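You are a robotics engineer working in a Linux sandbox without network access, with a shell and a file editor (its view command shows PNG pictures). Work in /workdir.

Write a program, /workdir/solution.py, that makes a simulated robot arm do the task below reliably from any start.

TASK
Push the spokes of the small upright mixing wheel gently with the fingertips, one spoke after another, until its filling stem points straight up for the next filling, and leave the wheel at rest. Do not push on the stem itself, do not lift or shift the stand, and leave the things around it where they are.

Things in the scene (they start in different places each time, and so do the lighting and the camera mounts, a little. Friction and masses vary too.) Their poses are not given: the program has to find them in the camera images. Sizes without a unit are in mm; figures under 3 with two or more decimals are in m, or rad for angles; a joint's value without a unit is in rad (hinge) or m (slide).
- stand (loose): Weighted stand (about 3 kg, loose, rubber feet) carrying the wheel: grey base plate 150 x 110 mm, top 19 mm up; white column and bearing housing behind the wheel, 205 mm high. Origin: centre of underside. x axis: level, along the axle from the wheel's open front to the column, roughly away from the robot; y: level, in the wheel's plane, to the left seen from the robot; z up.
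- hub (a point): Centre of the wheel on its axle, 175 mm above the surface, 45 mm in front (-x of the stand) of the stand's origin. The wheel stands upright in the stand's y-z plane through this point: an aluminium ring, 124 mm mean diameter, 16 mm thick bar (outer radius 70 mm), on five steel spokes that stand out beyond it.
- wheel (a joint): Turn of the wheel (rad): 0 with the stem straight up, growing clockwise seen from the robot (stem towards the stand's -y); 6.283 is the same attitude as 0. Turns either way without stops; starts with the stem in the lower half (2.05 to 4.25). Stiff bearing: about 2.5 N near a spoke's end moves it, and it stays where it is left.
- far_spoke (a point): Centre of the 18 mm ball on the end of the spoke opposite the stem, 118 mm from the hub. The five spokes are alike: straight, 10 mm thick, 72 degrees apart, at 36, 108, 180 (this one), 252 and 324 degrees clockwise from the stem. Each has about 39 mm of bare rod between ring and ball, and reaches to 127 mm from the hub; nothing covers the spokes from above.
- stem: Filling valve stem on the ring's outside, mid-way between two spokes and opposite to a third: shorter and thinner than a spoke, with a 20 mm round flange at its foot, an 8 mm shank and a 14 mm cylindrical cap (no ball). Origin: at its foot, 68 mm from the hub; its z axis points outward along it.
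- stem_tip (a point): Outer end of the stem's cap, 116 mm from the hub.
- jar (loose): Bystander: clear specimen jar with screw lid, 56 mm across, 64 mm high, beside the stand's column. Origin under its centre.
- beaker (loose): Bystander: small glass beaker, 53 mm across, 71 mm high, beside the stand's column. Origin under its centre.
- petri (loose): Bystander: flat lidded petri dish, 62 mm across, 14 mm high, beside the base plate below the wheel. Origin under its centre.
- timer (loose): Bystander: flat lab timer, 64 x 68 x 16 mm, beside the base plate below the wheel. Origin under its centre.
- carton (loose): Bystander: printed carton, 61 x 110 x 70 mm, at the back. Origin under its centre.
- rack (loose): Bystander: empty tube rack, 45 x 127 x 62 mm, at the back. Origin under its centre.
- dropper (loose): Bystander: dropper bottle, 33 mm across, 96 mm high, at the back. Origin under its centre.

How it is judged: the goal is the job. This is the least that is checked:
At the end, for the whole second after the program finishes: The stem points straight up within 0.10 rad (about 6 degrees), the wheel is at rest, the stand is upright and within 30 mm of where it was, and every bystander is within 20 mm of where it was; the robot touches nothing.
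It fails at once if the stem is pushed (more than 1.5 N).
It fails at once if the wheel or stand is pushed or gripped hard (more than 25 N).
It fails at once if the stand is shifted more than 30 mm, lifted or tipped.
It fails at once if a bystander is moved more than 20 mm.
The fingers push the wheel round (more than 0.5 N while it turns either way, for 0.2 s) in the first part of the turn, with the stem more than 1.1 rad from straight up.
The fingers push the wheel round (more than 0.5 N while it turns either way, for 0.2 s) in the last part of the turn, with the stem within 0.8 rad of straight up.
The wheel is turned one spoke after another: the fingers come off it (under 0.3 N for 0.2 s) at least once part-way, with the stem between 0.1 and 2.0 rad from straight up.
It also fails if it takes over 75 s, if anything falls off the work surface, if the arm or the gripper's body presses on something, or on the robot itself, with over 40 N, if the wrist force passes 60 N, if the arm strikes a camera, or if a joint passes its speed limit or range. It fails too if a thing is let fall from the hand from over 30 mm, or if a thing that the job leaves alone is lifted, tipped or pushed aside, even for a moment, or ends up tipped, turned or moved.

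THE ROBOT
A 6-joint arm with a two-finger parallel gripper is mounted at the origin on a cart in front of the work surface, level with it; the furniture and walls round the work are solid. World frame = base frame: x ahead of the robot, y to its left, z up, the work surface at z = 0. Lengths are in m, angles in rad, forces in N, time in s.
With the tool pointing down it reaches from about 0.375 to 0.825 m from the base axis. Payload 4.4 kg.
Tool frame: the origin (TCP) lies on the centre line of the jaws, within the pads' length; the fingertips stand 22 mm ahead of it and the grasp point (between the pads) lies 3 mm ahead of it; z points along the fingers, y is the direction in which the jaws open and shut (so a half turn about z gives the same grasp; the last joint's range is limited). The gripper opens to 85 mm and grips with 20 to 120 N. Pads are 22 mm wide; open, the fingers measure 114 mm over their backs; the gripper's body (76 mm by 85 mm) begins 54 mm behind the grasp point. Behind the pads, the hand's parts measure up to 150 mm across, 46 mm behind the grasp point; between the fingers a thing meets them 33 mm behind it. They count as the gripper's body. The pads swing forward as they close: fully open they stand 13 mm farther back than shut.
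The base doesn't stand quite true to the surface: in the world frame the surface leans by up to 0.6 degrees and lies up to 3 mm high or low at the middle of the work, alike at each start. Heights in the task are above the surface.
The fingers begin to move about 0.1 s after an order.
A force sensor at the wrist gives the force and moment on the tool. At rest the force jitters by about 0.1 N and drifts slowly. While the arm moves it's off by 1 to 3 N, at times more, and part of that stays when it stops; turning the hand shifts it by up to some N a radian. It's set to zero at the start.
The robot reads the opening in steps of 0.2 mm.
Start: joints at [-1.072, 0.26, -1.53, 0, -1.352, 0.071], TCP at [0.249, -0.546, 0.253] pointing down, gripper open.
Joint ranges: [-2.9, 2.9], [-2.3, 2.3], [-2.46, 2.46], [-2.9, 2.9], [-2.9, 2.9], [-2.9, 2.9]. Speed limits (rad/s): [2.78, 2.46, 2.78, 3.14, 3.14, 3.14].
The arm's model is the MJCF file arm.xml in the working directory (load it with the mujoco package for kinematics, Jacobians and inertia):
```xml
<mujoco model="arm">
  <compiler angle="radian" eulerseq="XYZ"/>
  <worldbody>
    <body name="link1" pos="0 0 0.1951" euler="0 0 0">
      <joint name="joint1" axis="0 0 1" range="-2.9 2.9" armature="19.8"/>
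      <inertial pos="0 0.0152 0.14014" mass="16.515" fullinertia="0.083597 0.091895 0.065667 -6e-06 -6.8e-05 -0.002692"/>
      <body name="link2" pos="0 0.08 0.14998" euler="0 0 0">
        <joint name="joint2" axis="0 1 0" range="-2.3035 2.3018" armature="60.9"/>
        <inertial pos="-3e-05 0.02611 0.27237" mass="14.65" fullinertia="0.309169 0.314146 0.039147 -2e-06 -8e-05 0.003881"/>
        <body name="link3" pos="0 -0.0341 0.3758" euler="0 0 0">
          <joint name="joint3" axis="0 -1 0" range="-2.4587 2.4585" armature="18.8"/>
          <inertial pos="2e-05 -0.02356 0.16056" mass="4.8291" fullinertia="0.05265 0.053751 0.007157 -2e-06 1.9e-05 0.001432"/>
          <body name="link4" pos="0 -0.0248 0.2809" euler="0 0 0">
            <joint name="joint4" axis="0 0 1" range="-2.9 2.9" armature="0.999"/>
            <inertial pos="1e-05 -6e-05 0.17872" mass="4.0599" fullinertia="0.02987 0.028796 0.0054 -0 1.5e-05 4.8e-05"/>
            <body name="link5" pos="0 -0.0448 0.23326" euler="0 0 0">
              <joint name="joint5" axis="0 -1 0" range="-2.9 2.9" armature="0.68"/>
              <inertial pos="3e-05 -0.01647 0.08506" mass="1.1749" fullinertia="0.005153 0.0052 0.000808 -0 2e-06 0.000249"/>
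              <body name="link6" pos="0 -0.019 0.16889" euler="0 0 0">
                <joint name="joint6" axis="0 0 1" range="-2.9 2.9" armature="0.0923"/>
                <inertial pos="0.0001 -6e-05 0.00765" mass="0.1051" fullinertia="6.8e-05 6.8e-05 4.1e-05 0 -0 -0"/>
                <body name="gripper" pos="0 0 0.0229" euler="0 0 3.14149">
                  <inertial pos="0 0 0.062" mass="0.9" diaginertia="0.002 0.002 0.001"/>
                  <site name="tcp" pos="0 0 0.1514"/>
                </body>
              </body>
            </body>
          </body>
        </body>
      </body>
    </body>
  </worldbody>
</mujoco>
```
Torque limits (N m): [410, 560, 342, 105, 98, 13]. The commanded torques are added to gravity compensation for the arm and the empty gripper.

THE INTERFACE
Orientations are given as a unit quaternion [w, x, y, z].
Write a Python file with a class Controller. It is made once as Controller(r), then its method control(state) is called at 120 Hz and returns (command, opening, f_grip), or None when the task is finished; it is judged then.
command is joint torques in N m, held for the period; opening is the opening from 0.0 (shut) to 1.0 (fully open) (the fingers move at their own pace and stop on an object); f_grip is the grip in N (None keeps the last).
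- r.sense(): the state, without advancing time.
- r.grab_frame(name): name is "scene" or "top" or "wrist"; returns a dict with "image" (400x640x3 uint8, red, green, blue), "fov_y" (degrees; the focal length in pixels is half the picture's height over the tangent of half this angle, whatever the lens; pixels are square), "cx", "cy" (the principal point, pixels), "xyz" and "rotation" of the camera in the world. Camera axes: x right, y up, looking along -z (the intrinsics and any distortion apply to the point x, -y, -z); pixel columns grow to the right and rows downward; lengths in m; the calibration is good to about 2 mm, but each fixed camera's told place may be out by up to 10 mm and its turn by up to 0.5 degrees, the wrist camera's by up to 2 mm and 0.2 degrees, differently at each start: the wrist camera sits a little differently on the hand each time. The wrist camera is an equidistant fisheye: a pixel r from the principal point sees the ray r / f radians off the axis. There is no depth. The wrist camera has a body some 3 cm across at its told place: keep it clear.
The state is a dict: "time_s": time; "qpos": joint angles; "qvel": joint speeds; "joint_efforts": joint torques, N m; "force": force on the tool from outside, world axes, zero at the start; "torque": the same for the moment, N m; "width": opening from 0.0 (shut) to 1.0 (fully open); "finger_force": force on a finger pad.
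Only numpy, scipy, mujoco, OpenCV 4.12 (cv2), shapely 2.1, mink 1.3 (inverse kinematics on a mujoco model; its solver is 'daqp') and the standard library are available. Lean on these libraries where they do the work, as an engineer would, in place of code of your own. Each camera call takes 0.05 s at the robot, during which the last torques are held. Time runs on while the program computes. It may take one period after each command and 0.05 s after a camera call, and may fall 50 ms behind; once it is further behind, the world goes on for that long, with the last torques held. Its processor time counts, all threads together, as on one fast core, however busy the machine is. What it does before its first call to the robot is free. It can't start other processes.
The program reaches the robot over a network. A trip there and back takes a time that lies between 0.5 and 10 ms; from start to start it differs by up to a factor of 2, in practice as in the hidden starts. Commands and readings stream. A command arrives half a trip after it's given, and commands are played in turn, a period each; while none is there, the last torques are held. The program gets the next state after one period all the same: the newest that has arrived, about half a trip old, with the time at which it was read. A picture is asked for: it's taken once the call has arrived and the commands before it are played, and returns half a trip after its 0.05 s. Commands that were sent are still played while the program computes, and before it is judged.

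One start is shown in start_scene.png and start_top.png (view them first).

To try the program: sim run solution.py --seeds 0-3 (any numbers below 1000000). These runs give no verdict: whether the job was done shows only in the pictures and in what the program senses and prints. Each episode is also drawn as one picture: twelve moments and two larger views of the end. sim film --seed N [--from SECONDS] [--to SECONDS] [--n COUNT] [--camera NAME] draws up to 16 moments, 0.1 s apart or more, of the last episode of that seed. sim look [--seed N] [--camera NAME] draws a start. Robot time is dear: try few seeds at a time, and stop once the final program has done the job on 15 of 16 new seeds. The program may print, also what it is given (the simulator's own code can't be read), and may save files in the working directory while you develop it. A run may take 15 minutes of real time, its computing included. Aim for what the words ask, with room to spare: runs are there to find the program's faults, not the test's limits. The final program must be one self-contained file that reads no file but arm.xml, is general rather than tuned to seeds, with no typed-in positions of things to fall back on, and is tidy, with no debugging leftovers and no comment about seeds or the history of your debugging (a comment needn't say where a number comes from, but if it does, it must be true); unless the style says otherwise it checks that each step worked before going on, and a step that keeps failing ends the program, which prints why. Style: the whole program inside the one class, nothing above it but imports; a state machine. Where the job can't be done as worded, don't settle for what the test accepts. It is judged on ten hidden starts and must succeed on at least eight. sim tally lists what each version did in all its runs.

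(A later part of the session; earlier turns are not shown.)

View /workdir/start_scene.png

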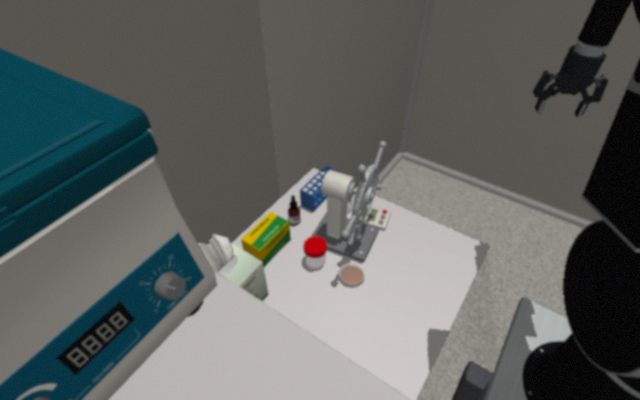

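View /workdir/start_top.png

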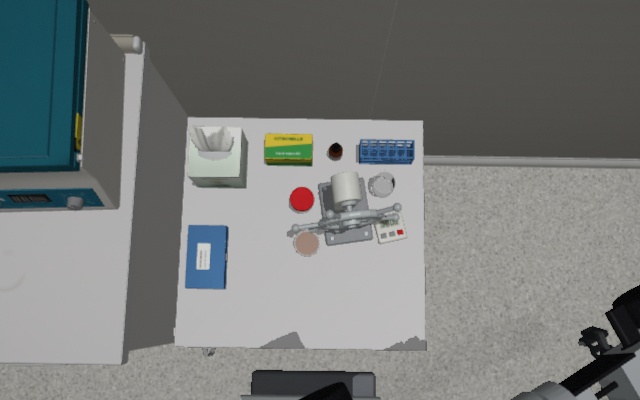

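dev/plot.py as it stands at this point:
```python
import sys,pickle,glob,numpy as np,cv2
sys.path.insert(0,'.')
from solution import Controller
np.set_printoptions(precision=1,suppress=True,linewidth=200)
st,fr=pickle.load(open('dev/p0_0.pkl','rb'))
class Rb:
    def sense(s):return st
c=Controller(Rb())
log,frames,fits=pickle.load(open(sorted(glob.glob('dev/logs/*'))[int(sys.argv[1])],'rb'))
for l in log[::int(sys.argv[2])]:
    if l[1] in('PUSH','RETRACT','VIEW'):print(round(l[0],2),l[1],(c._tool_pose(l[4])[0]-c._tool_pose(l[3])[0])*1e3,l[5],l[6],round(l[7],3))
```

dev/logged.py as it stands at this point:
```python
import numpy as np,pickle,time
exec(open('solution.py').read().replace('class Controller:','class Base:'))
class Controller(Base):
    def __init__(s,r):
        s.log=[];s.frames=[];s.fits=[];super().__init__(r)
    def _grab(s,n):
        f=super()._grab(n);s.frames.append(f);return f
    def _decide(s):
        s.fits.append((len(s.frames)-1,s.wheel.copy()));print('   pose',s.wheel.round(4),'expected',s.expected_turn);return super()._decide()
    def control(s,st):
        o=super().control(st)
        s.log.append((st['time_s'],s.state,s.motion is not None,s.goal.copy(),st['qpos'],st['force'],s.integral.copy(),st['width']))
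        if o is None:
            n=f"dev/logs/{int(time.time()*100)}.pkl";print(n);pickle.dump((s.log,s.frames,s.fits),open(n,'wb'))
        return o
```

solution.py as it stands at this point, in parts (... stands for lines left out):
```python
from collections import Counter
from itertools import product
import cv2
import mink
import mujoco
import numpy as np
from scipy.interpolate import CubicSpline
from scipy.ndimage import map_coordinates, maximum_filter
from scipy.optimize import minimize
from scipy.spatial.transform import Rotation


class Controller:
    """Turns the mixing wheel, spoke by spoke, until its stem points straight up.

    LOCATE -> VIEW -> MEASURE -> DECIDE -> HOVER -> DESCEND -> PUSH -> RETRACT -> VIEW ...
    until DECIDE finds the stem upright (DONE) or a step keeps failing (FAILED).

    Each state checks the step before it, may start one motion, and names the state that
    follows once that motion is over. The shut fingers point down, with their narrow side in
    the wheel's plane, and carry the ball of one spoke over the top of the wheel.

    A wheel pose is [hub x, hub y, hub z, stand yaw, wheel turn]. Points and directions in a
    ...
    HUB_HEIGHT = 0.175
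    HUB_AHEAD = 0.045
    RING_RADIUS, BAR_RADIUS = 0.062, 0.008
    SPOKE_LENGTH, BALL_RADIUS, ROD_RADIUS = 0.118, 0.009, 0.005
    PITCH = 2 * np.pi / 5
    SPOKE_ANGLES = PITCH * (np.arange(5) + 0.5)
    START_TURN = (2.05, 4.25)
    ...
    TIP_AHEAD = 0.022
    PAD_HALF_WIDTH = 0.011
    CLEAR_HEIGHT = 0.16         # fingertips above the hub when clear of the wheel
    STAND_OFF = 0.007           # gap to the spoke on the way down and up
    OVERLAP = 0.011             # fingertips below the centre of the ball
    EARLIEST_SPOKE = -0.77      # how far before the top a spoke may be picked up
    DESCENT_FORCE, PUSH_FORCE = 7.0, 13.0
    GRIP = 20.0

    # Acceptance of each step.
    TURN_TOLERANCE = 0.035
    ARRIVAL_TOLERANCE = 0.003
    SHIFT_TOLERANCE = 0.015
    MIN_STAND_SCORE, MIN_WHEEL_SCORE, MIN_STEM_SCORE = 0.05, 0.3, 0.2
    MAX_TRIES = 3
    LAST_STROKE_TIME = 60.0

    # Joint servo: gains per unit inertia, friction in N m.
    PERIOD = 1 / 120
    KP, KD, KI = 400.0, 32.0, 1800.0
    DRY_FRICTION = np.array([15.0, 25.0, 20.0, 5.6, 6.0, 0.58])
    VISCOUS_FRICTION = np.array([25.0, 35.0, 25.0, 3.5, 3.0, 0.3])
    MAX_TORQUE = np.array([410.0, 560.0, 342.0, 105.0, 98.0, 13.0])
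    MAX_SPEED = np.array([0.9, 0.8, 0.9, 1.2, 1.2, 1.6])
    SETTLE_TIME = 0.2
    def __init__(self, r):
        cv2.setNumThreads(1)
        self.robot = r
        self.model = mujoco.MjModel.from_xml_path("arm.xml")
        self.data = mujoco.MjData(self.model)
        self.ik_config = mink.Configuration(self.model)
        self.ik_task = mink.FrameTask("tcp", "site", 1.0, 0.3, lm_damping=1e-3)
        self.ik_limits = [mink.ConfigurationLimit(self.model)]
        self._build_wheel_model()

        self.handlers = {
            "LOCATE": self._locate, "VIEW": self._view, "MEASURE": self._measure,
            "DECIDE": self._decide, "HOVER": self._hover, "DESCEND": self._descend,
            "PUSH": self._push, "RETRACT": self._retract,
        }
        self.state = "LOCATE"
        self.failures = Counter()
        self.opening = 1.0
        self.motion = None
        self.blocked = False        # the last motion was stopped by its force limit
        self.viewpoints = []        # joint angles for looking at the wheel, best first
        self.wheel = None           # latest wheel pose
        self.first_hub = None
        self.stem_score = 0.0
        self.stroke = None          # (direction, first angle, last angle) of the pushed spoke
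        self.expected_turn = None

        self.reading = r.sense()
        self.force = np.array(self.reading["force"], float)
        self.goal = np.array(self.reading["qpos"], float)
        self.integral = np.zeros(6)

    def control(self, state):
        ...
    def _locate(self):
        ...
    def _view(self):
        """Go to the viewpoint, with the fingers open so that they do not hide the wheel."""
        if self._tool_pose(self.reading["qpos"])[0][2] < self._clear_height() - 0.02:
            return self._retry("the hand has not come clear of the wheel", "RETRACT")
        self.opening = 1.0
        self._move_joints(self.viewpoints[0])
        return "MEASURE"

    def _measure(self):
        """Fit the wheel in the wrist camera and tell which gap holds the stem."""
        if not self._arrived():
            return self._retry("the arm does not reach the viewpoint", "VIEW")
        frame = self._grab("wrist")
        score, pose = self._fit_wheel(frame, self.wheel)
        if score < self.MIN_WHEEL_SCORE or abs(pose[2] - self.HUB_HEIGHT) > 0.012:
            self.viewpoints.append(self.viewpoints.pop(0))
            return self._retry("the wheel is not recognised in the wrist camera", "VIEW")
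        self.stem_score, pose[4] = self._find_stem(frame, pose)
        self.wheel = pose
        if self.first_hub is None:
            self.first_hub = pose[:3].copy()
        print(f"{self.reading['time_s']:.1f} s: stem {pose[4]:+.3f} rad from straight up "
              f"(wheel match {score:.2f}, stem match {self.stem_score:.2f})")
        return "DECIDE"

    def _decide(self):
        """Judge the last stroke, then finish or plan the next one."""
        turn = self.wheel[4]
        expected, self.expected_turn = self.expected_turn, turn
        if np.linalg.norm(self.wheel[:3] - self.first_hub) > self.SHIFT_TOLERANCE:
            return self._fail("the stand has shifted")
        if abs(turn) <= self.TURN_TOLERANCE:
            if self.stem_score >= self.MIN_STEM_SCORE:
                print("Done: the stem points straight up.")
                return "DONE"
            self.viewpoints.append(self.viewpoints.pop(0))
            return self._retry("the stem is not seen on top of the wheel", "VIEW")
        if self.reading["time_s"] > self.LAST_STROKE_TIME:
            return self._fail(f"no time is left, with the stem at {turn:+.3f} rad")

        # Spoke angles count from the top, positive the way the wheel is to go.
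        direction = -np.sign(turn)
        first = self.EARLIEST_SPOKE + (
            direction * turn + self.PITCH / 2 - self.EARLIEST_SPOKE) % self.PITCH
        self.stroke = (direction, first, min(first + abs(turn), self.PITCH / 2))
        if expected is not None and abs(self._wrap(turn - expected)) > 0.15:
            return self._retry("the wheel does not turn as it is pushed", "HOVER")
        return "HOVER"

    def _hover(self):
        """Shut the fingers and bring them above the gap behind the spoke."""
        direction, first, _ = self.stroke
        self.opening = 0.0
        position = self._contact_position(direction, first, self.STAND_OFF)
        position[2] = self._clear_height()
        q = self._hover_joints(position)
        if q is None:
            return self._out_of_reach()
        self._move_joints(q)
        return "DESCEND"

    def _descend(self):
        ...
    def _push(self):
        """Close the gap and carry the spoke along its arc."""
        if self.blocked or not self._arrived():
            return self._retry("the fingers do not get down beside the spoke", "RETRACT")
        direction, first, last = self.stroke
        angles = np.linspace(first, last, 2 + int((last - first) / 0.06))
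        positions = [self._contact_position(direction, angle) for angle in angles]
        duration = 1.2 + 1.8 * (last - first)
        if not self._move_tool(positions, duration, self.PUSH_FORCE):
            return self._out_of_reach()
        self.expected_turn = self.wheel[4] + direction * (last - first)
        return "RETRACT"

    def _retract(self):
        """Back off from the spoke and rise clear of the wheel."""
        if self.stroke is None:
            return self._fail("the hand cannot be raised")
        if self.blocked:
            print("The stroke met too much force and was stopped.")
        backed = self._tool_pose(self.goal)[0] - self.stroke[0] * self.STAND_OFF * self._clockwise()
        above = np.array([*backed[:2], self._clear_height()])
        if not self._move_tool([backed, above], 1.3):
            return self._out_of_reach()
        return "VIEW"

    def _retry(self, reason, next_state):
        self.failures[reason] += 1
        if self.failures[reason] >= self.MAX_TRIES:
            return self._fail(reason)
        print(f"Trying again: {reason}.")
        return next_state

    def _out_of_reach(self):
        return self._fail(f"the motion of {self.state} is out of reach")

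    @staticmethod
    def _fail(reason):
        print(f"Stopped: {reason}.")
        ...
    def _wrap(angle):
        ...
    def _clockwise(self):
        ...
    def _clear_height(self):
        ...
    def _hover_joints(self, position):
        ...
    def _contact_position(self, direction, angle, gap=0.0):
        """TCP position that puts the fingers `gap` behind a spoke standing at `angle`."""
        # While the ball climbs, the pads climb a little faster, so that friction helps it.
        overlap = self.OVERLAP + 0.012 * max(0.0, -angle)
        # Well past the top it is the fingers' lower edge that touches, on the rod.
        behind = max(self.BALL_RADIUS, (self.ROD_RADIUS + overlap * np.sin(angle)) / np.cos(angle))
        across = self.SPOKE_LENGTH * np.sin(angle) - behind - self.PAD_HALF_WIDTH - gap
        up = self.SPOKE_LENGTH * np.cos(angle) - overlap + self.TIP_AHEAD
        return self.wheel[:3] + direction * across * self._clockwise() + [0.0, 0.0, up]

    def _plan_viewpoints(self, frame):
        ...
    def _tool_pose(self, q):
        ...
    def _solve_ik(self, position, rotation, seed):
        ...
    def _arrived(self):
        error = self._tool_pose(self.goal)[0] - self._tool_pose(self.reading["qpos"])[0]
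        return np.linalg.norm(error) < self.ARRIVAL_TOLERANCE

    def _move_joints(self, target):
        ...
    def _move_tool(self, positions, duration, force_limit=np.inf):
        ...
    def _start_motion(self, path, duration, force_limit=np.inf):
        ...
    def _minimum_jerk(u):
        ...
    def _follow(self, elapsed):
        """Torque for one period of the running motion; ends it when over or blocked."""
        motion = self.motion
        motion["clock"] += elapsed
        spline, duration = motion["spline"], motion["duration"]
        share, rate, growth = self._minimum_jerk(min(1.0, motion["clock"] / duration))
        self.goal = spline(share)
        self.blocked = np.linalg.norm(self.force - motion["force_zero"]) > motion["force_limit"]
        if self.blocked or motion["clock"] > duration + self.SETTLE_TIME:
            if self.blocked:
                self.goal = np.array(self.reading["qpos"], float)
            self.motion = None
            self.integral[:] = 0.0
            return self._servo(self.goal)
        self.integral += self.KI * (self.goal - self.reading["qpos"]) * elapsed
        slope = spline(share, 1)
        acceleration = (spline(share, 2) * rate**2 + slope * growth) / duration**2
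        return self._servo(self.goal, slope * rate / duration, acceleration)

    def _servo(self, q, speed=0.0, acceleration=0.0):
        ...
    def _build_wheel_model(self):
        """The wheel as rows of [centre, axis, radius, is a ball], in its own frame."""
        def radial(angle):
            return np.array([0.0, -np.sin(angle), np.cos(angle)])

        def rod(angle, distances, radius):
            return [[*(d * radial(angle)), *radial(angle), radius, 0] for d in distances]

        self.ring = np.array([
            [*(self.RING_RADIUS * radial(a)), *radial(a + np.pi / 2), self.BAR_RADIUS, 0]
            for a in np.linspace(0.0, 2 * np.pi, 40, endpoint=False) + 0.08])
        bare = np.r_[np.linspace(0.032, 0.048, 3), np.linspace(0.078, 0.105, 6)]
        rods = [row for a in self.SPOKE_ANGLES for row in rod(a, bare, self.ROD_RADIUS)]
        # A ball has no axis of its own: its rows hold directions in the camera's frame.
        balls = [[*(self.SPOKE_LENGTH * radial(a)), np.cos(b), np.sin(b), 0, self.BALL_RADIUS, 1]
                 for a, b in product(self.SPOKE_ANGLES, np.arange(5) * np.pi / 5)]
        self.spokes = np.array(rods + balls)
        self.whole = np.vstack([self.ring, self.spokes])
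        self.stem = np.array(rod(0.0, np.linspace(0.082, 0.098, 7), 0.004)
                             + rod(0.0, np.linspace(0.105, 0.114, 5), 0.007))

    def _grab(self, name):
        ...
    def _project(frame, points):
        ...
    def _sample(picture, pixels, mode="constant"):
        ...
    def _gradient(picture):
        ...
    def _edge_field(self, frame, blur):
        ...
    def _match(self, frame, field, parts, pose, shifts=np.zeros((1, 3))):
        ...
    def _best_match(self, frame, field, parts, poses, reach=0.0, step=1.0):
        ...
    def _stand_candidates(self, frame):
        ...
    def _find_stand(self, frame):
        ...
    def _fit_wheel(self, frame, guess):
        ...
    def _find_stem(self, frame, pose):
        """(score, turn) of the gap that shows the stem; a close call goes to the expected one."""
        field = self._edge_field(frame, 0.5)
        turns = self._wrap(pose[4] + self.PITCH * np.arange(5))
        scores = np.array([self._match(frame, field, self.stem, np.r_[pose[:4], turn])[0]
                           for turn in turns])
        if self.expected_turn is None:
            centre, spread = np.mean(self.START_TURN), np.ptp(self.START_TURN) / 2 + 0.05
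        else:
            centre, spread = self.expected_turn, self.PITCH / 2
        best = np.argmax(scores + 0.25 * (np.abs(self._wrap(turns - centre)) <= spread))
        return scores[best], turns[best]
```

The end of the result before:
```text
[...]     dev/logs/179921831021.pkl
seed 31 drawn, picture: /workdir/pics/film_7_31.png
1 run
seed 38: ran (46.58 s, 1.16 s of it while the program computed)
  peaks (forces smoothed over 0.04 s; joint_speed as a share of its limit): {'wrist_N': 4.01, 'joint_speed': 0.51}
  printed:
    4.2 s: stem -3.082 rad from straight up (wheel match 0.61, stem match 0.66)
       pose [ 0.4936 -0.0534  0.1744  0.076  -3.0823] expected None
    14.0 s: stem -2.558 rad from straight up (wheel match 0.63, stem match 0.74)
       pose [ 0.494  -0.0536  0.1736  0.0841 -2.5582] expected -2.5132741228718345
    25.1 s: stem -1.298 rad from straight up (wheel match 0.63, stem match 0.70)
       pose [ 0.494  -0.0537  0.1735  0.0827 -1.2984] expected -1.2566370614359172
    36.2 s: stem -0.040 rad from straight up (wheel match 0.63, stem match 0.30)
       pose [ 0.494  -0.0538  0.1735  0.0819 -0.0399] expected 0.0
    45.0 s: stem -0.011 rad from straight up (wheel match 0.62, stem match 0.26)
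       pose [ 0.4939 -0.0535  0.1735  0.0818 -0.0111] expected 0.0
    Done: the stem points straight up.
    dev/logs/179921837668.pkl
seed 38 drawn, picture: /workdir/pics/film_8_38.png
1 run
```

```bash
cd /workdir; cat > dev/ov.py <<'E'
import sys,pickle,glob,numpy as np,cv2
sys.path.insert(0,'.')
from solution import Controller
from scipy.spatial.transform import Rotation as R
st,fr=pickle.load(open('dev/p0_0.pkl','rb'))
class Rb:
    def sense(s):return st
c=Controller(Rb())
def tile(f,pose,k=2):
    im=cv2.resize(f['image'][...,::-1],None,fx=k,fy=k,interpolation=cv2.INTER_CUBIC)
    A=R.from_euler('ZX',pose[3:]);P=np.array([[0,0,.116]]+[[0,-.118*np.sin(a),.118*np.cos(a)] for a in c.SPOKE_ANGLES])
    for i,w in enumerate(c._project(f,A.apply(P)+pose[:3])):cv2.circle(im,(int((w.real+.5)*k),int((w.imag+.5)*k)),2,(0,0,255) if i==0 else (255,0,0),-1)
    return im[30*k:300*k,170*k:470*k]
if __name__=='__main__':
    T=[]
    for n in sorted(glob.glob('dev/logs/*'))[-int(sys.argv[1]):]:
        log,frames,fits=pickle.load(open(n,'rb'));T.append(tile(frames[fits[-1][0]],fits[-1][1]))
    while len(T)%2:T.append(T[0]*0)
    cv2.imwrite('dev/t.png',np.vstack([np.hstack(T[i:i+2]) for i in range(0,len(T),2)]))
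E
python dev/ov.py 4; python dev/plot.py -4 10 | awk '$2=="RETRACT"' | cut -c1-70 | tail -90
```

View /workdir/dev/t.png

View /workdir/pics/film_5_20.png

```text
10.63 RETRACT [-0.1 -0.2  0.3] [ 0.3 -1.   2.4] [ 0.4  0.4 -0.5  0.3  
18.07 RETRACT [-0.1 -0.1  0.1] [0.2 0.1 0.1] [ 0.   0.  -0.   0.   0. 
18.16 RETRACT [-0.1 -0.1  0.1] [0.3 0.  0. ] [ 0.   0.  -0.   0.   0.1
18.24 RETRACT [-0.1 -0.3  0.2] [0.3 0.1 0.4] [ 0.1  0.  -0.1  0.   0.2
18.32 RETRACT [ 0.1 -0.2  0.3] [ 0.2 -0.3  0.4] [ 0.2 -0.  -0.2  0.   
18.41 RETRACT [-0.1 -0.1  0.1] [ 0.1  0.  -0.5] [ 0.2 -0.1 -0.3  0.   
18.49 RETRACT [-0.3  0.   0. ] [ 0.  -0.3  0.6] [ 0.2 -0.1 -0.3  0.   
18.57 RETRACT [-0.2  0.  -0. ] [0.  0.6 0.1] [ 0.3 -0.2 -0.4  0.   0.7
18.66 RETRACT [ 0.3 -0.   0.1] [ 0.2 -0.2 -0.1] [ 0.2 -0.2 -0.4  0.   
18.74 RETRACT [ 0.9 -0.2 -0. ] [-2.8 -4.5  2. ] [ 0.3 -0.2 -0.4  0.   
18.82 RETRACT [ 0.7 -0.3 -0.4] [ 1.  -6.5  4.8] [ 0.3 -0.1 -0.3  0.1 -
18.91 RETRACT [ 0.6 -0.2 -0.5] [ 1.9 -3.9  2.4] [ 0.3 -0.1 -0.1  0.1 -
18.99 RETRACT [ 0.5 -0.1 -0.4] [ 2.3 -3.1  0.9] [ 0.3 -0.1  0.   0.1 -
19.07 RETRACT [ 0.4 -0.  -0.3] [ 1.5 -1.6 -0.2] [ 0.3 -0.1  0.1  0.1 -
19.16 RETRACT [ 0.1  0.  -0.2] [ 2.1 -2.3 -0.7] [ 0.3 -0.1  0.2  0.1 -
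19.24 RETRACT [-0.2  0.1 -0.2] [ 2.3 -2.2 -2.4] [ 0.3 -0.1  0.3  0.1 -
19.32 RETRACT [-0.4  0.1 -0.1] [ 1.1 -2.7 -0.4] [ 0.3 -0.1  0.3  0.1 -
19.41 RETRACT [-0.4  0.  -0.1] [ 0.3 -2.  -0.3] [ 0.3 -0.1  0.3  0.2 -
19.49 RETRACT [-0.4  0.  -0. ] [ 0.3 -1.3 -1.7] [ 0.3 -0.1  0.3  0.2 -
19.57 RETRACT [-0.4  0.  -0. ] [ 1.  -2.3 -0.7] [ 0.3 -0.1  0.3  0.2 -
19.66 RETRACT [-0.4 -0.  -0.1] [-0.  -2.  -1.8] [ 0.3 -0.1  0.4  0.2 -
19.74 RETRACT [-0.3 -0.  -0.1] [-0.2 -1.9 -1.7] [ 0.3 -0.1  0.4  0.2 -
19.82 RETRACT [-0.1 -0.   0.1] [-0.8 -2.1 -0. ] [ 0.3 -0.1  0.4  0.2 -
19.91 RETRACT [ 0.3 -0.   0.6] [-0.9 -2.4  0.1] [ 0.3 -0.1  0.3  0.2 -
19.99 RETRACT [ 0.2 -0.   0.7] [ 1.4 -1.8  1.5] [ 0.3 -0.1  0.1  0.2 -
20.07 RETRACT [-0.4 -0.   0.6] [ 0.9 -2.6  1.8] [ 0.3 -0.1 -0.1  0.2 -
20.16 RETRACT [-0.9 -0.1  0.4] [-0.5 -2.  -0. ] [ 0.3 -0.1 -0.3  0.2  
20.24 RETRACT [-0.4 -0.1  0.1] [-0.1 -0.9  1.4] [ 0.3 -0.1 -0.3  0.3  
20.32 RETRACT [-0.1 -0.   0. ] [-0.4 -1.2  1.9] [ 0.3 -0.2 -0.4  0.3  
20.41 RETRACT [ 0.  -0.   0.1] [-1.4 -1.8  1.1] [ 0.3 -0.1 -0.4  0.3  
20.49 RETRACT [ 0.1 -0.   0.3] [ 0.5 -1.2  1.2] [ 0.3 -0.1 -0.4  0.3  
20.57 RETRACT [ 0.2 -0.   0.3] [-0.4 -1.6  1.2] [ 0.3  0.  -0.4  0.3  
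20.66 RETRACT [ 0.2 -0.   0.2] [ 0.4 -1.9  1.9] [ 0.3  0.1 -0.4  0.3  
20.74 RETRACT [ 0.1 -0.   0.1] [ 0.6 -1.2  2.3] [ 0.3  0.1 -0.4  0.3  
20.82 RETRACT [ 0.1 -0.   0.1] [-0.4 -0.8  2.6] [ 0.3  0.1 -0.4  0.3  
20.91 RETRACT [ 0.1 -0.   0. ] [-0.7 -1.5  2.4] [ 0.3  0.1 -0.4  0.3  
20.99 RETRACT [ 0.1 -0.   0. ] [ 0.4 -1.4  2.6] [ 0.3  0.2 -0.4  0.3  
21.07 RETRACT [ 0. -0.  0.] [ 0.2 -1.   3.2] [ 0.3  0.2 -0.4  0.4  0.7
21.16 RETRACT [ 0. -0.  0.] [ 0.4 -0.8  2.9] [ 0.3  0.2 -0.4  0.4  0.7
21.24 RETRACT [ 0.  -0.   0.1] [ 0.1 -0.7  2.3] [ 0.3  0.2 -0.4  0.4  
21.32 RETRACT [-0.  -0.1  0.2] [ 0.6 -1.   2.5] [ 0.3  0.2 -0.4  0.4  
21.41 RETRACT [-0.  -0.1  0.4] [ 0.5 -1.2  2.2] [ 0.3  0.3 -0.4  0.4  
21.49 RETRACT [-0.  -0.2  0.4] [ 0.6 -1.1  2.4] [ 0.4  0.3 -0.5  0.4  
21.57 RETRACT [-0.  -0.2  0.4] [ 0.6 -1.3  2.2] [ 0.4  0.4 -0.6  0.4  
21.66 RETRACT [-0.  -0.2  0.4] [ 0.7 -1.1  2.2] [ 0.4  0.4 -0.6  0.4  
29.12 RETRACT [-0.1 -0.1  0.1] [-0.1  0.4  0.1] [ 0.  0. -0.  0.  0. -
29.2 RETRACT [-0.1 -0.1  0.1] [0.3 0.3 0.1] [ 0.   0.  -0.   0.   0.1 
29.28 RETRACT [-0.1 -0.3  0.2] [0.1 0.1 0.1] [ 0.1  0.  -0.   0.   0.2
29.37 RETRACT [ 0.1 -0.2  0.3] [0.2 0.3 0.3] [ 0.2  0.  -0.1  0.   0.3
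29.45 RETRACT [-0.1 -0.1  0.1] [-0.2 -0.2 -0.1] [ 0.2 -0.1 -0.3  0.   
29.53 RETRACT [-0.3  0.   0. ] [ 0.3  0.1 -0.3] [ 0.3 -0.1 -0.3  0.   
29.62 RETRACT [-0.2  0.  -0. ] [-0.1 -0.1 -0.6] [ 0.3 -0.1 -0.4  0.   
29.7 RETRACT [ 0.2 -0.   0.1] [ 0.1 -0.4 -0.7] [ 0.2 -0.2 -0.4  0.   0
29.78 RETRACT [ 0.9 -0.2 -0. ] [-3.3 -4.4  2.4] [ 0.3 -0.2 -0.4  0.1  
29.87 RETRACT [ 0.6 -0.3 -0.4] [ 0.9 -6.5  5.4] [ 0.3 -0.1 -0.3  0.1 -
29.95 RETRACT [ 0.6 -0.3 -0.5] [ 1.4 -5.6  3.1] [ 0.3 -0.1 -0.1  0.1 -
30.03 RETRACT [ 0.5 -0.1 -0.4] [ 1.9 -3.5  1.6] [ 0.4 -0.1  0.   0.1 -
30.12 RETRACT [ 0.5 -0.  -0.3] [ 2.2 -2.2 -0.1] [ 0.3 -0.1  0.1  0.1 -
30.2 RETRACT [ 0.2  0.  -0.2] [ 1.1 -1.7 -0.8] [ 0.3 -0.1  0.2  0.2 -1
30.28 RETRACT [-0.2  0.1 -0.2] [ 1.6 -1.4 -0.3] [ 0.3 -0.1  0.2  0.2 -
30.37 RETRACT [-0.4  0.1 -0.1] [ 1.4 -1.9 -0.2] [ 0.3 -0.1  0.3  0.2 -
30.45 RETRACT [-0.4  0.  -0.1] [ 0.9 -1.8 -0.8] [ 0.3 -0.1  0.3  0.2 -
30.53 RETRACT [-0.4  0.  -0.1] [-0.2 -1.5 -1.9] [ 0.3 -0.1  0.3  0.2 -
30.62 RETRACT [-0.4  0.  -0.1] [-0.7 -0.7 -1.3] [ 0.3 -0.1  0.3  0.2 -
30.7 RETRACT [-0.4  0.  -0.1] [ 0.3 -1.8 -0.8] [ 0.3 -0.1  0.4  0.2 -0
30.78 RETRACT [-0.3 -0.  -0.1] [ 1.  -1.5 -1.4] [ 0.3 -0.1  0.4  0.2 -
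30.87 RETRACT [-0.1 -0.   0.1] [ 0.4 -2.6 -1.8] [ 0.3 -0.1  0.4  0.2 -
30.95 RETRACT [ 0.2 -0.   0.6] [-1.4 -1.7 -1. ] [ 0.3 -0.1  0.3  0.2 -
31.03 RETRACT [ 0.3 -0.   0.7] [-0.  -2.4  0.5] [ 0.3 -0.1  0.1  0.3 -
31.12 RETRACT [-0.3 -0.   0.6] [ 1.4 -2.1  0.6] [ 0.3 -0.1 -0.1  0.3 -
31.2 RETRACT [-1.  -0.1  0.4] [ 0.5 -1.4  0.7] [ 0.3 -0.1 -0.2  0.3  0
31.28 RETRACT [-0.6 -0.1  0.2] [ 0.1 -1.9  2.1] [ 0.3 -0.1 -0.3  0.3  
31.37 RETRACT [-0.2 -0.   0. ] [-0.  -2.   1.3] [ 0.3 -0.2 -0.4  0.3  
31.45 RETRACT [ 0.  -0.   0.1] [-0.2 -1.5  1.5] [ 0.3 -0.2 -0.4  0.3  
31.53 RETRACT [ 0.1 -0.   0.3] [-0.4 -1.8  2.2] [ 0.3 -0.1 -0.4  0.3  
31.62 RETRACT [ 0.2 -0.   0.3] [ 0.3 -1.   1.5] [ 0.3 -0.  -0.4  0.3  
31.7 RETRACT [ 0.2 -0.   0.2] [ 0.3 -0.8  2.7] [ 0.3  0.1 -0.4  0.3  0
31.78 RETRACT [ 0.2 -0.   0.1] [ 0.1 -0.6  2. ] [ 0.3  0.1 -0.4  0.4  
31.87 RETRACT [ 0.1 -0.   0.1] [-0.2 -1.6  2.8] [ 0.3  0.1 -0.4  0.4  
31.95 RETRACT [ 0.1 -0.   0.1] [ 0.4 -0.4  2.9] [ 0.3  0.1 -0.4  0.4  
32.03 RETRACT [ 0.1 -0.   0. ] [ 0.5 -0.6  2.5] [ 0.3  0.2 -0.4  0.4  
32.12 RETRACT [ 0. -0.  0.] [ 0.5 -0.6  2.5] [ 0.3  0.2 -0.4  0.4  0.6
32.2 RETRACT [ 0. -0.  0.] [ 0.2 -1.2  2.6] [ 0.3  0.2 -0.4  0.4  0.6 
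32.28 RETRACT [ 0.  -0.   0.1] [ 0.8 -0.5  2.7] [ 0.3  0.2 -0.4  0.4  
32.37 RETRACT [-0.  -0.   0.2] [ 0.8 -1.   2. ] [ 0.3  0.2 -0.4  0.4  
32.45 RETRACT [-0.  -0.1  0.3] [ 0.4 -1.   1.9] [ 0.3  0.3 -0.4  0.4  
32.53 RETRACT [-0.  -0.2  0.4] [ 0.9 -1.1  2.1] [ 0.3  0.3 -0.5  0.4  
32.62 RETRACT [-0.  -0.2  0.4] [ 0.6 -0.9  1.9] [ 0.4  0.4 -0.5  0.5  
32.7 RETRACT [-0.  -0.2  0.4] [ 0.5 -0.9  2.1] [ 0.4  0.4 -0.6  0.5  1
32.78 RETRACT [-0.  -0.2  0.4] [ 0.8 -0.9  2. ] [0. 0. 0. 0. 0. 0.] 0.
```

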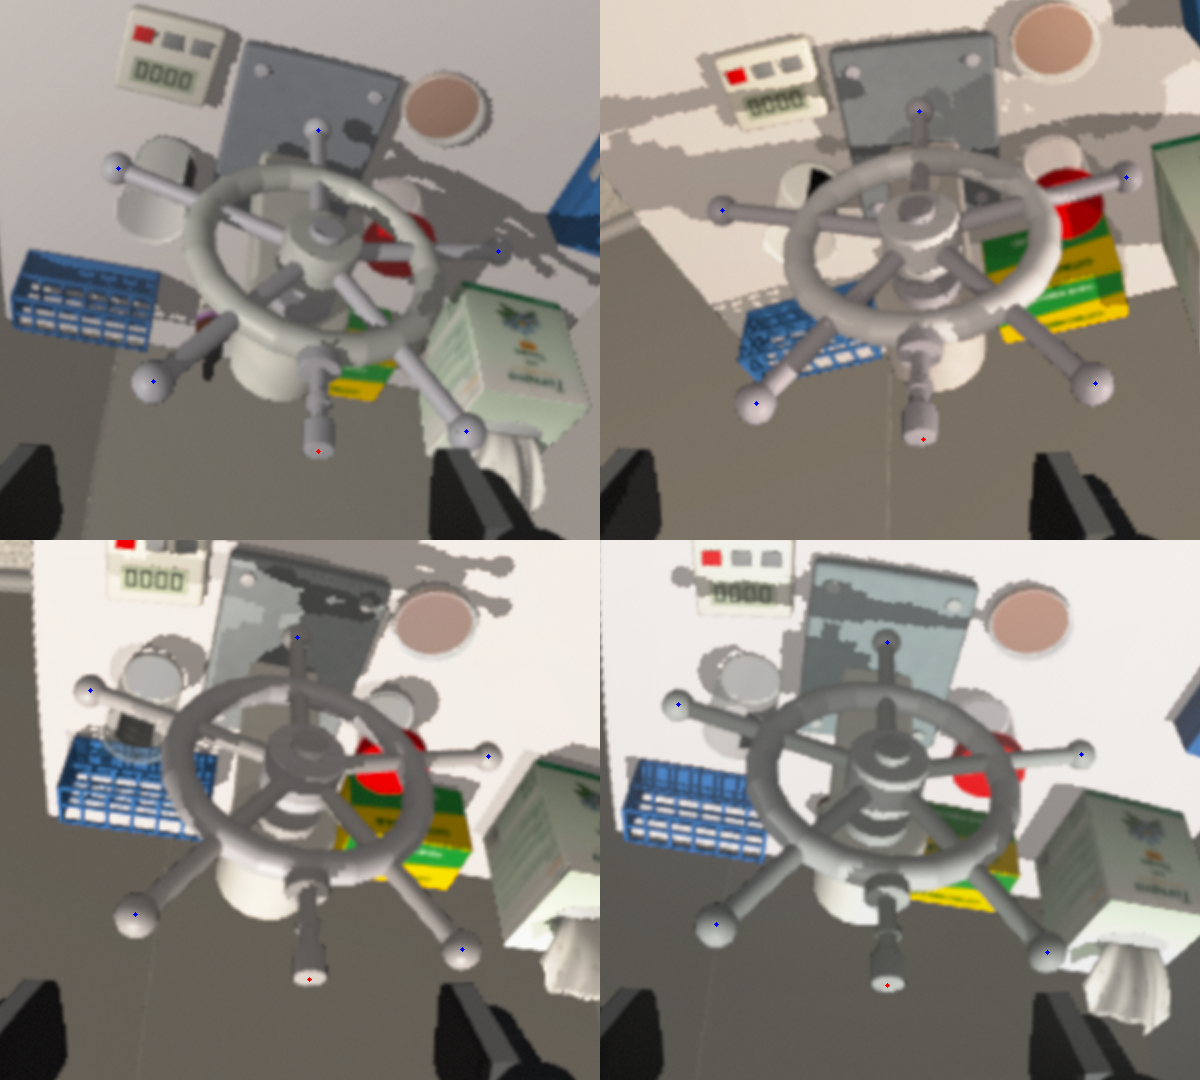

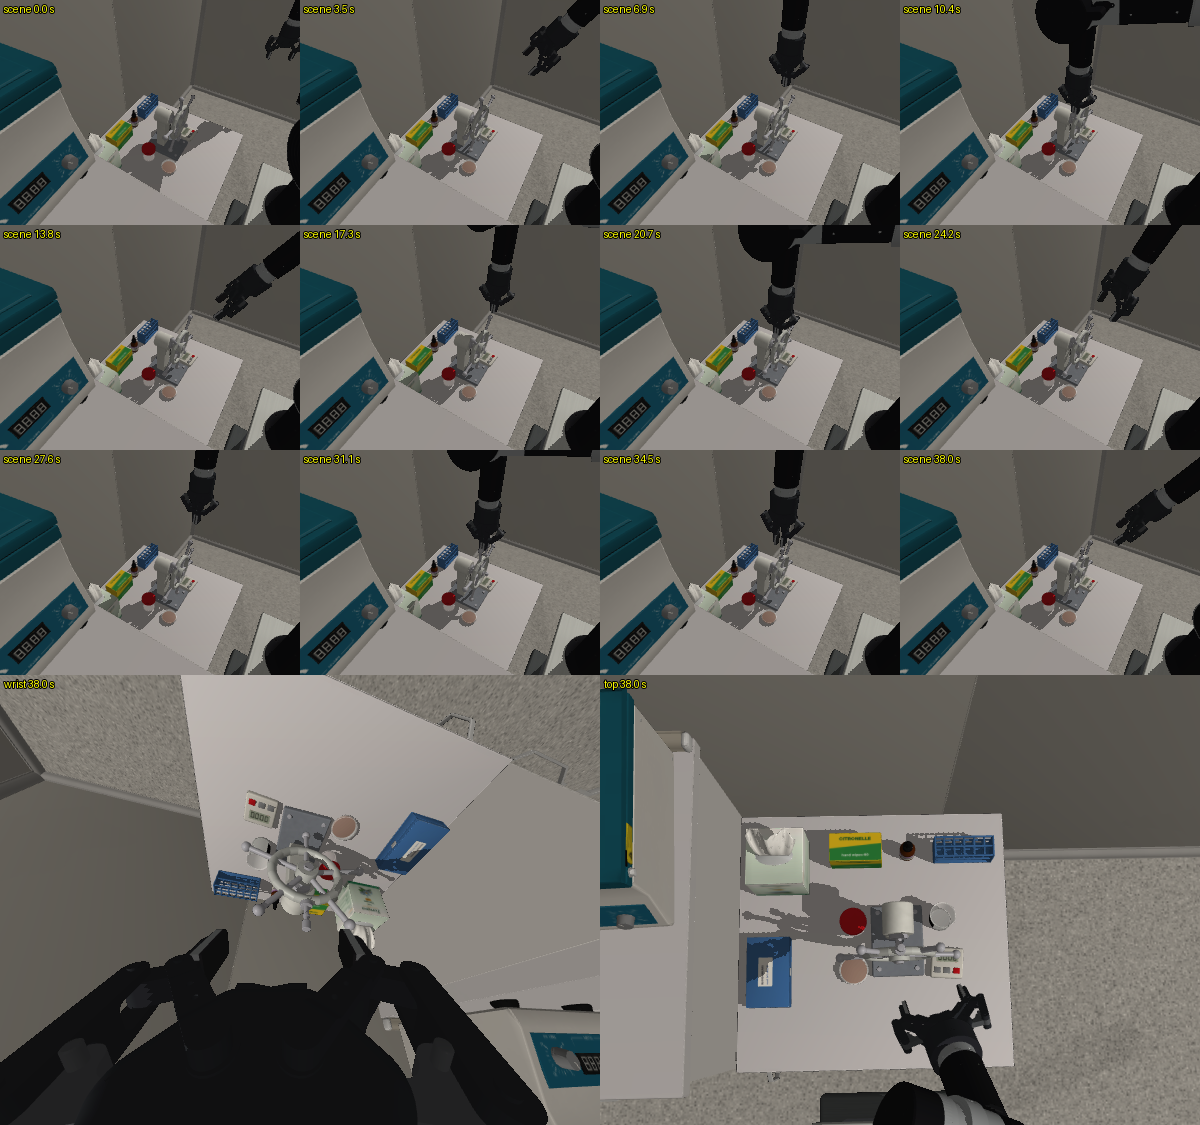

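```bash
cd /workdir; cat > dev/stem.py <<'E'
import sys;sys.path.insert(0,'dev')
from ov import *
np.set_printoptions(precision=2,suppress=True,linewidth=200)
D=[]
for n in sorted(glob.glob('dev/logs/*')):
    log,frames,fits=pickle.load(open(n,'rb'))
    for i,p in fits:D.append((frames[i],c._edge_field(frames[i],.5),p))
def rim(z,r,n=12):return np.array([[r*np.cos(a),r*np.sin(a),z,-np.sin(a),np.cos(a),0,0,0] for a in np.arange(n)*2*np.pi/n])
def rod(zs,r):return np.array([[0,0,z,0,0,1,r,0] for z in zs])
def ev(parts):return np.array([[c._match(f,F,parts,p+[0,0,0,0,k*c.PITCH])[0] for k in range(5)] for f,F,p in D])
top=np.array([abs(d[2][4])<.2 for d in D])
for r in(.007,.010):
    print(r,[(z,round(ev(rim(z/1e3,r))[top,0].mean(),2)) for z in (range(98,120) if r<.008 else range(68,84))])
for r in (.004,.005,.006,.007):print(r,np.array([ev(rod([z/1e3],r))[:,0].mean() for z in range(78,118,2)]))
for name,P in(('old',c.stem),('new',np.vstack([c.stem,rim(.116,.007,6),rim(.076,.01,6)]))):
    S=ev(P);print(name,S[:,0],S[:,1:].max(1),sep='\n')
E
python dev/stem.py | sed 's/np.float64//g'
```

```text
0.007 [(98, (-0.16)), (99, (-0.2)), (100, (-0.15)), (101, (-0.05)), (102, (0.04)), (103, (0.08)), (104, (0.05)), (105, (0.03)), (106, (0.07)), (107, (0.1)), (108, (0.07)), (109, (0.04)), (110, (0.0)), (111, (-0.08)), (112, (-0.13)), (113, (0.1)), (114, (0.52)), (115, (0.78)), (116, (0.81)), (117, (0.59)), (118, (0.13)), (119, (-0.14))]
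0.01 [(68, (0.35)), (69, (0.35)), (70, (0.28)), (71, (0.19)), (72, (0.16)), (73, (0.19)), (74, (0.26)), (75, (0.33)), (76, (0.36)), (77, (0.29)), (78, (0.16)), (79, (0.04)), (80, (-0.04)), (81, (-0.08)), (82, (-0.06)), (83, (-0.1))]
0.004 [0.24 0.3  0.28 0.46 0.49 0.45 0.35 0.35 0.42 0.4  0.46 0.29 0.31 0.13 0.21 0.28 0.18 0.04 0.1  0.04]
0.005 [0.07 0.13 0.15 0.34 0.38 0.38 0.38 0.4  0.45 0.33 0.37 0.25 0.33 0.3  0.43 0.48 0.44 0.3  0.35 0.26]
0.006 [-0.16 -0.01  0.03  0.18  0.15  0.19  0.32  0.4   0.46  0.33  0.29  0.26  0.36  0.47  0.61  0.64  0.59  0.52  0.54  0.46]
0.007 [-0.15 -0.02  0.01  0.06 -0.03 -0.04  0.09  0.25  0.33  0.23  0.21  0.22  0.38  0.57  0.65  0.71  0.67  0.61  0.6   0.56]
old
[0.62 0.44 0.5  0.41 0.77 0.53 0.63 0.6  0.43 0.57 0.57 0.09 0.24 0.66 0.74 0.7  0.3  0.26]
[ 0.05  0.51 -0.01  0.25  0.21  0.23 -0.04  0.2   0.21  0.07  0.24  0.3   0.16  0.14  0.31  0.33  0.33  0.42]
new
[0.52 0.26 0.31 0.3  0.5  0.53 0.44 0.39 0.36 0.45 0.31 0.42 0.43 0.58 0.57 0.31 0.45 0.45]
[ 0.14  0.2  -0.02  0.2   0.22  0.22 -0.02  0.07  0.07  0.18  0.13  0.1   0.05  0.07  0.    0.04  0.03  0.02]
```

```bash
cd /workdir; python - <<'E' | sed 's/np.float64//g'
s=open('dev/stem.py').read();exec(s[:s.index('for r in(.007')])
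sh=rod(np.linspace(.084,.098,5),.0045);cap=rod(np.linspace(.104,.114,5),.007)
for name,P in(('a',[sh,cap,rim(.1155,.007,8)]),('b',[sh,cap,rim(.1155,.007,8),rim(.0755,.01,4)]),('c',[sh,cap,rim(.1155,.007,6)]),('d',[sh,cap,rim(.1155,.007,8),rim(.0755,.01,6)])):
    S=ev(np.vstack(P));print(name,S[:,0],S[:,1:].max(1),(S[:,0]-S[:,1:].max(1)).min(),sep='\n')
E
```

```text
a
[0.63 0.22 0.39 0.32 0.62 0.6  0.59 0.36 0.58 0.57 0.29 0.49 0.52 0.74 0.74 0.37 0.54 0.51]
[ 0.04  0.2  -0.    0.14  0.14  0.14 -0.02  0.06  0.07  0.13  0.07  0.16 -0.01  0.1  -0.02 -0.   -0.    0.05]
0.02212403857426637
b
[0.63 0.27 0.31 0.32 0.58 0.56 0.56 0.4  0.51 0.55 0.28 0.44 0.42 0.64 0.67 0.35 0.5  0.49]
[ 0.08  0.19  0.    0.2   0.21  0.2  -0.03  0.06  0.06  0.18  0.07  0.14  0.    0.12 -0.    0.   -0.01  0.02]
0.08698028535218838
c
[0.62 0.24 0.44 0.33 0.53 0.58 0.63 0.4  0.52 0.52 0.3  0.43 0.47 0.76 0.75 0.35 0.49 0.47]
[ 0.01  0.2  -0.    0.08  0.11  0.11 -0.02  0.09  0.09  0.16  0.26  0.19  0.14  0.12  0.04  0.    0.    0.05]
0.04678276627538075
d
[0.59 0.18 0.3  0.27 0.55 0.56 0.47 0.29 0.43 0.51 0.26 0.5  0.47 0.61 0.62 0.24 0.48 0.47]
[ 0.13  0.19 -0.02  0.23  0.25  0.24  0.01  0.06  0.07  0.18  0.03  0.06 -0.02  0.09  0.05  0.02  0.04  0.06]
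-0.013252506730351332
```

```bash
cd /workdir; python - <<'E' | sed 's/np.float64//g'
s=open('dev/stem.py').read();exec(s[:s.index('for r in(.007')])
sides=np.vstack([rod(np.linspace(.084,.098,6),.004),rod(np.linspace(.104,.114,6),.007)]);end=rim(.1155,.007,10)
A=ev(sides);B=ev(np.vstack([sides,end]))
face=np.array([[R.from_euler('ZX',p[3:]+[0,k*c.PITCH]).inv().apply(f['xyz']-p[:3])[2]>.116+.05 for k in range(5)] for f,F,p in D])
S=np.where(face,B,A);print(np.c_[[d[2][4] for d in D],S,face])
E
```

```text
[[ 2.12  0.71 -0.08 -0.01  0.01 -0.    0.    0.    0.    1.    0.  ]
 [ 1.28  0.47  0.04  0.33  0.53 -0.02  0.    0.    0.    0.    1.  ]
 [ 3.08  0.53 -0.   -0.17 -0.01 -0.06  0.    0.    0.    1.    0.  ]
 [ 2.53  0.42 -0.13  0.24 -0.03  0.23  0.    0.    0.    1.    0.  ]
 [ 1.28  0.77 -0.13 -0.15  0.24 -0.02  0.    0.    0.    0.    1.  ]
 [ 0.02  0.6   0.23 -0.13 -0.14  0.25  1.    0.    0.    0.    0.  ]
 [ 2.1   0.68 -0.1  -0.19 -0.02 -0.1   0.    0.    0.    1.    0.  ]
 [ 1.27  0.58 -0.06  0.24  0.04  0.02  0.    0.    0.    0.    1.  ]
 [ 0.02  0.58  0.01 -0.08  0.25  0.04  1.    0.    0.    0.    0.  ]
 [-2.26  0.64 -0.14 -0.08  0.06 -0.03  0.    0.    1.    0.    0.  ]
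 [-1.29  0.51 -0.    0.3   0.22 -0.06  0.    1.    0.    0.    0.  ]
 [-0.04  0.49  0.25  0.32 -0.02 -0.26  1.    0.    0.    0.    0.  ]
 [-0.02  0.54  0.19  0.14 -0.02 -0.26  1.    0.    0.    0.    0.  ]
 [-3.08  0.75  0.04 -0.01  0.03  0.18  0.    0.    1.    1.    0.  ]
 [-2.56  0.8  -0.26 -0.03  0.31 -0.04  0.    0.    1.    0.    0.  ]
 [-1.3   0.68 -0.03  0.31 -0.04 -0.02  0.    1.    0.    0.    0.  ]
 [-0.04  0.58  0.32 -0.05 -0.02 -0.28  1.    0.    0.    0.    0.  ]
 [-0.01  0.56  0.43  0.04 -0.04 -0.26  1.    0.    0.    0.    0.  ]]
```

```bash
cd /workdir; python - <<'E'
s=open('solution.py').read()
def rep(a,b):
    global s
    assert s.count(a)==1,a
    s=s.replace(a,b)
rep('''radius, 0] for d in distances]
''','''radius, 0] for d in distances]

        def rim(distance, radius, count):
            return [[radius * np.cos(a), radius * np.sin(a), distance, -np.sin(a), np.cos(a), 0, 0, 0]
                    for a in np.linspace(0.0, 2 * np.pi, count, endpoint=False)]
''')
rep('''        self.stem = np.array(rod(0.0, np.linspace(0.082, 0.098, 7), 0.004)
                             + rod(0.0, np.linspace(0.105, 0.114, 5), 0.007))
''','''        flange, shank = rim(0.0755, 0.01, 4), rod(0.0, np.linspace(0.084, 0.098, 5), 0.0045)
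        cap = rod(0.0, np.linspace(0.104, 0.114, 5), 0.007) + rim(0.1155, 0.007, 8)
        self.stem = np.array(flange + shank + cap)
''')
rep("scores + 0.25 *","scores + 0.15 *")
rep("0.05, 0.3, 0.2\n","0.05, 0.3, 0.28\n")
rep("self.OVERLAP + 0.012 *","self.OVERLAP + 0.018 *")
rep("duration = 1.2 + 1.8 *","duration = 1.5 + 2.1 *")
rep('''        self.expected_turn = None

''','''        self.expected_turn = None
        self.shortfall = 0.0        # how far strokes over the top have been seen to fall short

''')
a=s.index('    def _decide');b=s.index('    def _hover(')
s=s[:a]+'''    def _check(self):
        """Confirm that the stand has stayed put and the wheel has turned as it was pushed."""
        pushed, self.pushed = self.pushed, False
        expected, self.expected_turn = self.expected_turn, self.wheel[4]
        if np.linalg.norm(self.wheel[:3] - self.first_hub) > self.SHIFT_TOLERANCE:
            return self._fail("the stand has shifted")
        if pushed:
            direction, _, last = self.stroke
            missing = direction * self._wrap(expected - self.wheel[4])
            if abs(missing) > self.STROKE_TOLERANCE:
                return self._retry("the wheel does not turn as it is pushed", "DECIDE")
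            if last > 0:
                self.shortfall = np.clip(self.shortfall + missing, -0.05, 0.06)
        return "DECIDE"

    def _decide(self):
        """Finish if the stem is seen upright, else plan a stroke the shorter way round."""
        turn = self.wheel[4]
        if abs(turn) <= self.TURN_TOLERANCE:
            if self.stem_score < self.MIN_STEM_SCORE:
                return self._look_again("the stem is not seen on top of the wheel")
            print("Done: the stem points straight up.")
            return "DONE"
        if self.reading["time_s"] > self.LAST_STROKE_TIME:
            return self._fail(f"no time is left, with the stem at {turn:+.3f} rad")
        # Spoke angles count from the top, positive the way the wheel is to go. No stroke goes
        # beyond half a pitch, which is where a spoke stands when the stem is upright.
        direction = -np.sign(turn)
        first = self.EARLIEST_SPOKE + (
            direction * turn + self.PITCH / 2 - self.EARLIEST_SPOKE) % self.PITCH
        self.stroke = (direction, first, min(first + abs(turn), self.PITCH / 2))
        return "HOVER"

'''+s[b:]
rep('''        return "DECIDE"

    def _check''','''        return "CHECK"

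    def _check''')
rep('''            self.viewpoints.append(self.viewpoints.pop(0))
            return self._retry("the wheel is not recognised in the wrist camera", "VIEW")''','''            return self._look_again("the wheel is not recognised in the wrist camera")''')
rep('''    def _out_of_reach(''','''    def _look_again(self, reason):
        self.viewpoints.append(self.viewpoints.pop(0))
        return self._retry(reason, "VIEW")

    def _out_of_reach(''')
rep('''        angles = np.linspace(first, last, 2 + int((last - first) / 0.06))
''','''        end = last + self.shortfall if last > 0 else last
        angles = np.linspace(first, end, 2 + int((end - first) / 0.06))
''')
rep('''        self.expected_turn = self.wheel[4] + direction * (last - first)
''','''        self.pushed = True
        self.expected_turn = self.wheel[4] + direction * (last - first)
''')
rep('''        self.expected_turn = None
''','''        self.pushed = False         # a stroke awaits its check
        self.expected_turn = None
''')
rep('''            "DECIDE": self._decide, "HOVER": self._hover, "DESCEND": self._descend,
            "PUSH": self._push, "RETRACT": self._retract,''','''            "CHECK": self._check, "DECIDE": self._decide, "HOVER": self._hover,
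            "DESCEND": self._descend, "PUSH": self._push, "RETRACT": self._retract,''')
rep('''    LOCATE -> VIEW -> MEASURE -> DECIDE -> HOVER -> DESCEND -> PUSH -> RETRACT -> VIEW ...
    until''','''    LOCATE, then VIEW -> MEASURE -> CHECK -> DECIDE -> HOVER -> DESCEND -> PUSH -> RETRACT, over
    and over, until''')
rep('''    ARRIVAL_TOL''','''    STROKE_TOLERANCE = 0.12
    ARRIVAL_TOL''')
rep('''        if self.stroke is None:
            return self._fail("the hand cannot be raised")
        if self.blocked:
            print("The stroke met too much force and was stopped.")
        backed = self._tool_pose(self.goal)[0] - self.stroke[0] * self.STAND_OFF * self._clockwise()
        above = np.array([*backed[:2], self._clear_height()])
''','''        if self.blocked:
            print("The fingers met too much force and were stopped.")
        backed = self._tool_pose(self.goal)[0]
        if self.pushed:
            backed -= self.stroke[0] * self.STAND_OFF * self._clockwise()
        above = np.array([*backed[:2], self._clear_height()])
''')
rep('''"the hand has not come clear of the wheel"''','''"the hand does not rise clear of the wheel"''')
open('solution.py','w').write(s)
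E
awk 'length>100' solution.py; sim run dev/logged.py --seeds 20;  sim run dev/logged.py --seeds 31
```

```text
            return [[radius * np.cos(a), radius * np.sin(a), distance, -np.sin(a), np.cos(a), 0, 0, 0]
            candidates.append((score[i, j], np.array([hub.real, hub.imag, self.HUB_HEIGHT, yaw, 0])))
seed 20: ran (39.56 s, 1.02 s of it while the program computed)
  peaks (forces smoothed over 0.04 s; joint_speed as a share of its limit): {'wrist_N': 7.38, 'joint_speed': 0.51}
  printed:
    4.3 s: stem +3.078 rad from straight up (wheel match 0.55, stem match 0.31)
       pose [ 0.4795 -0.0254  0.1708  0.008   3.0783] expected 3.0783206081156296
    14.7 s: stem +2.526 rad from straight up (wheel match 0.49, stem match 0.31)
       pose [ 0.4778 -0.0257  0.1726  0.0141  2.5258] expected 2.525755060770276
    26.4 s: stem +1.269 rad from straight up (wheel match 0.51, stem match 0.56)
       pose [ 0.4774 -0.0256  0.173   0.0172  1.2694] expected 1.2694323764388074
    38.1 s: stem +0.004 rad from straight up (wheel match 0.50, stem match 0.55)
       pose [ 0.4776 -0.0255  0.1729  0.0161  0.0037] expected 0.003656272781463965
    Done: the stem points straight up.
    dev/logs/179921858228.pkl
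seed 20 drawn, picture: /workdir/pics/film_9_20.png
1 run
seed 31: ran (28.47 s, 0.76 s of it while the program computed)
  peaks (forces smoothed over 0.04 s; joint_speed as a share of its limit): {'wrist_N': 4.36, 'joint_speed': 0.51}
  printed:
    4.3 s: stem -2.262 rad from straight up (wheel match 0.55, stem match 0.55)
       pose [ 0.5267 -0.0702  0.1708 -0.022  -2.2622] expected -2.262193091655858
    15.3 s: stem -1.289 rad from straight up (wheel match 0.54, stem match 0.27)
       pose [ 0.5254 -0.0698  0.1722 -0.0151 -1.2895] expected -1.2894990212266038
    26.9 s: stem -0.012 rad from straight up (wheel match 0.54, stem match 0.43)
       pose [ 0.5259 -0.0696  0.1715 -0.0157 -0.0125] expected -0.012470438787967275
    Done: the stem points straight up.
    dev/logs/179921863830.pkl
seed 31 drawn, picture: /workdir/pics/film_10_31.png
1 run
```

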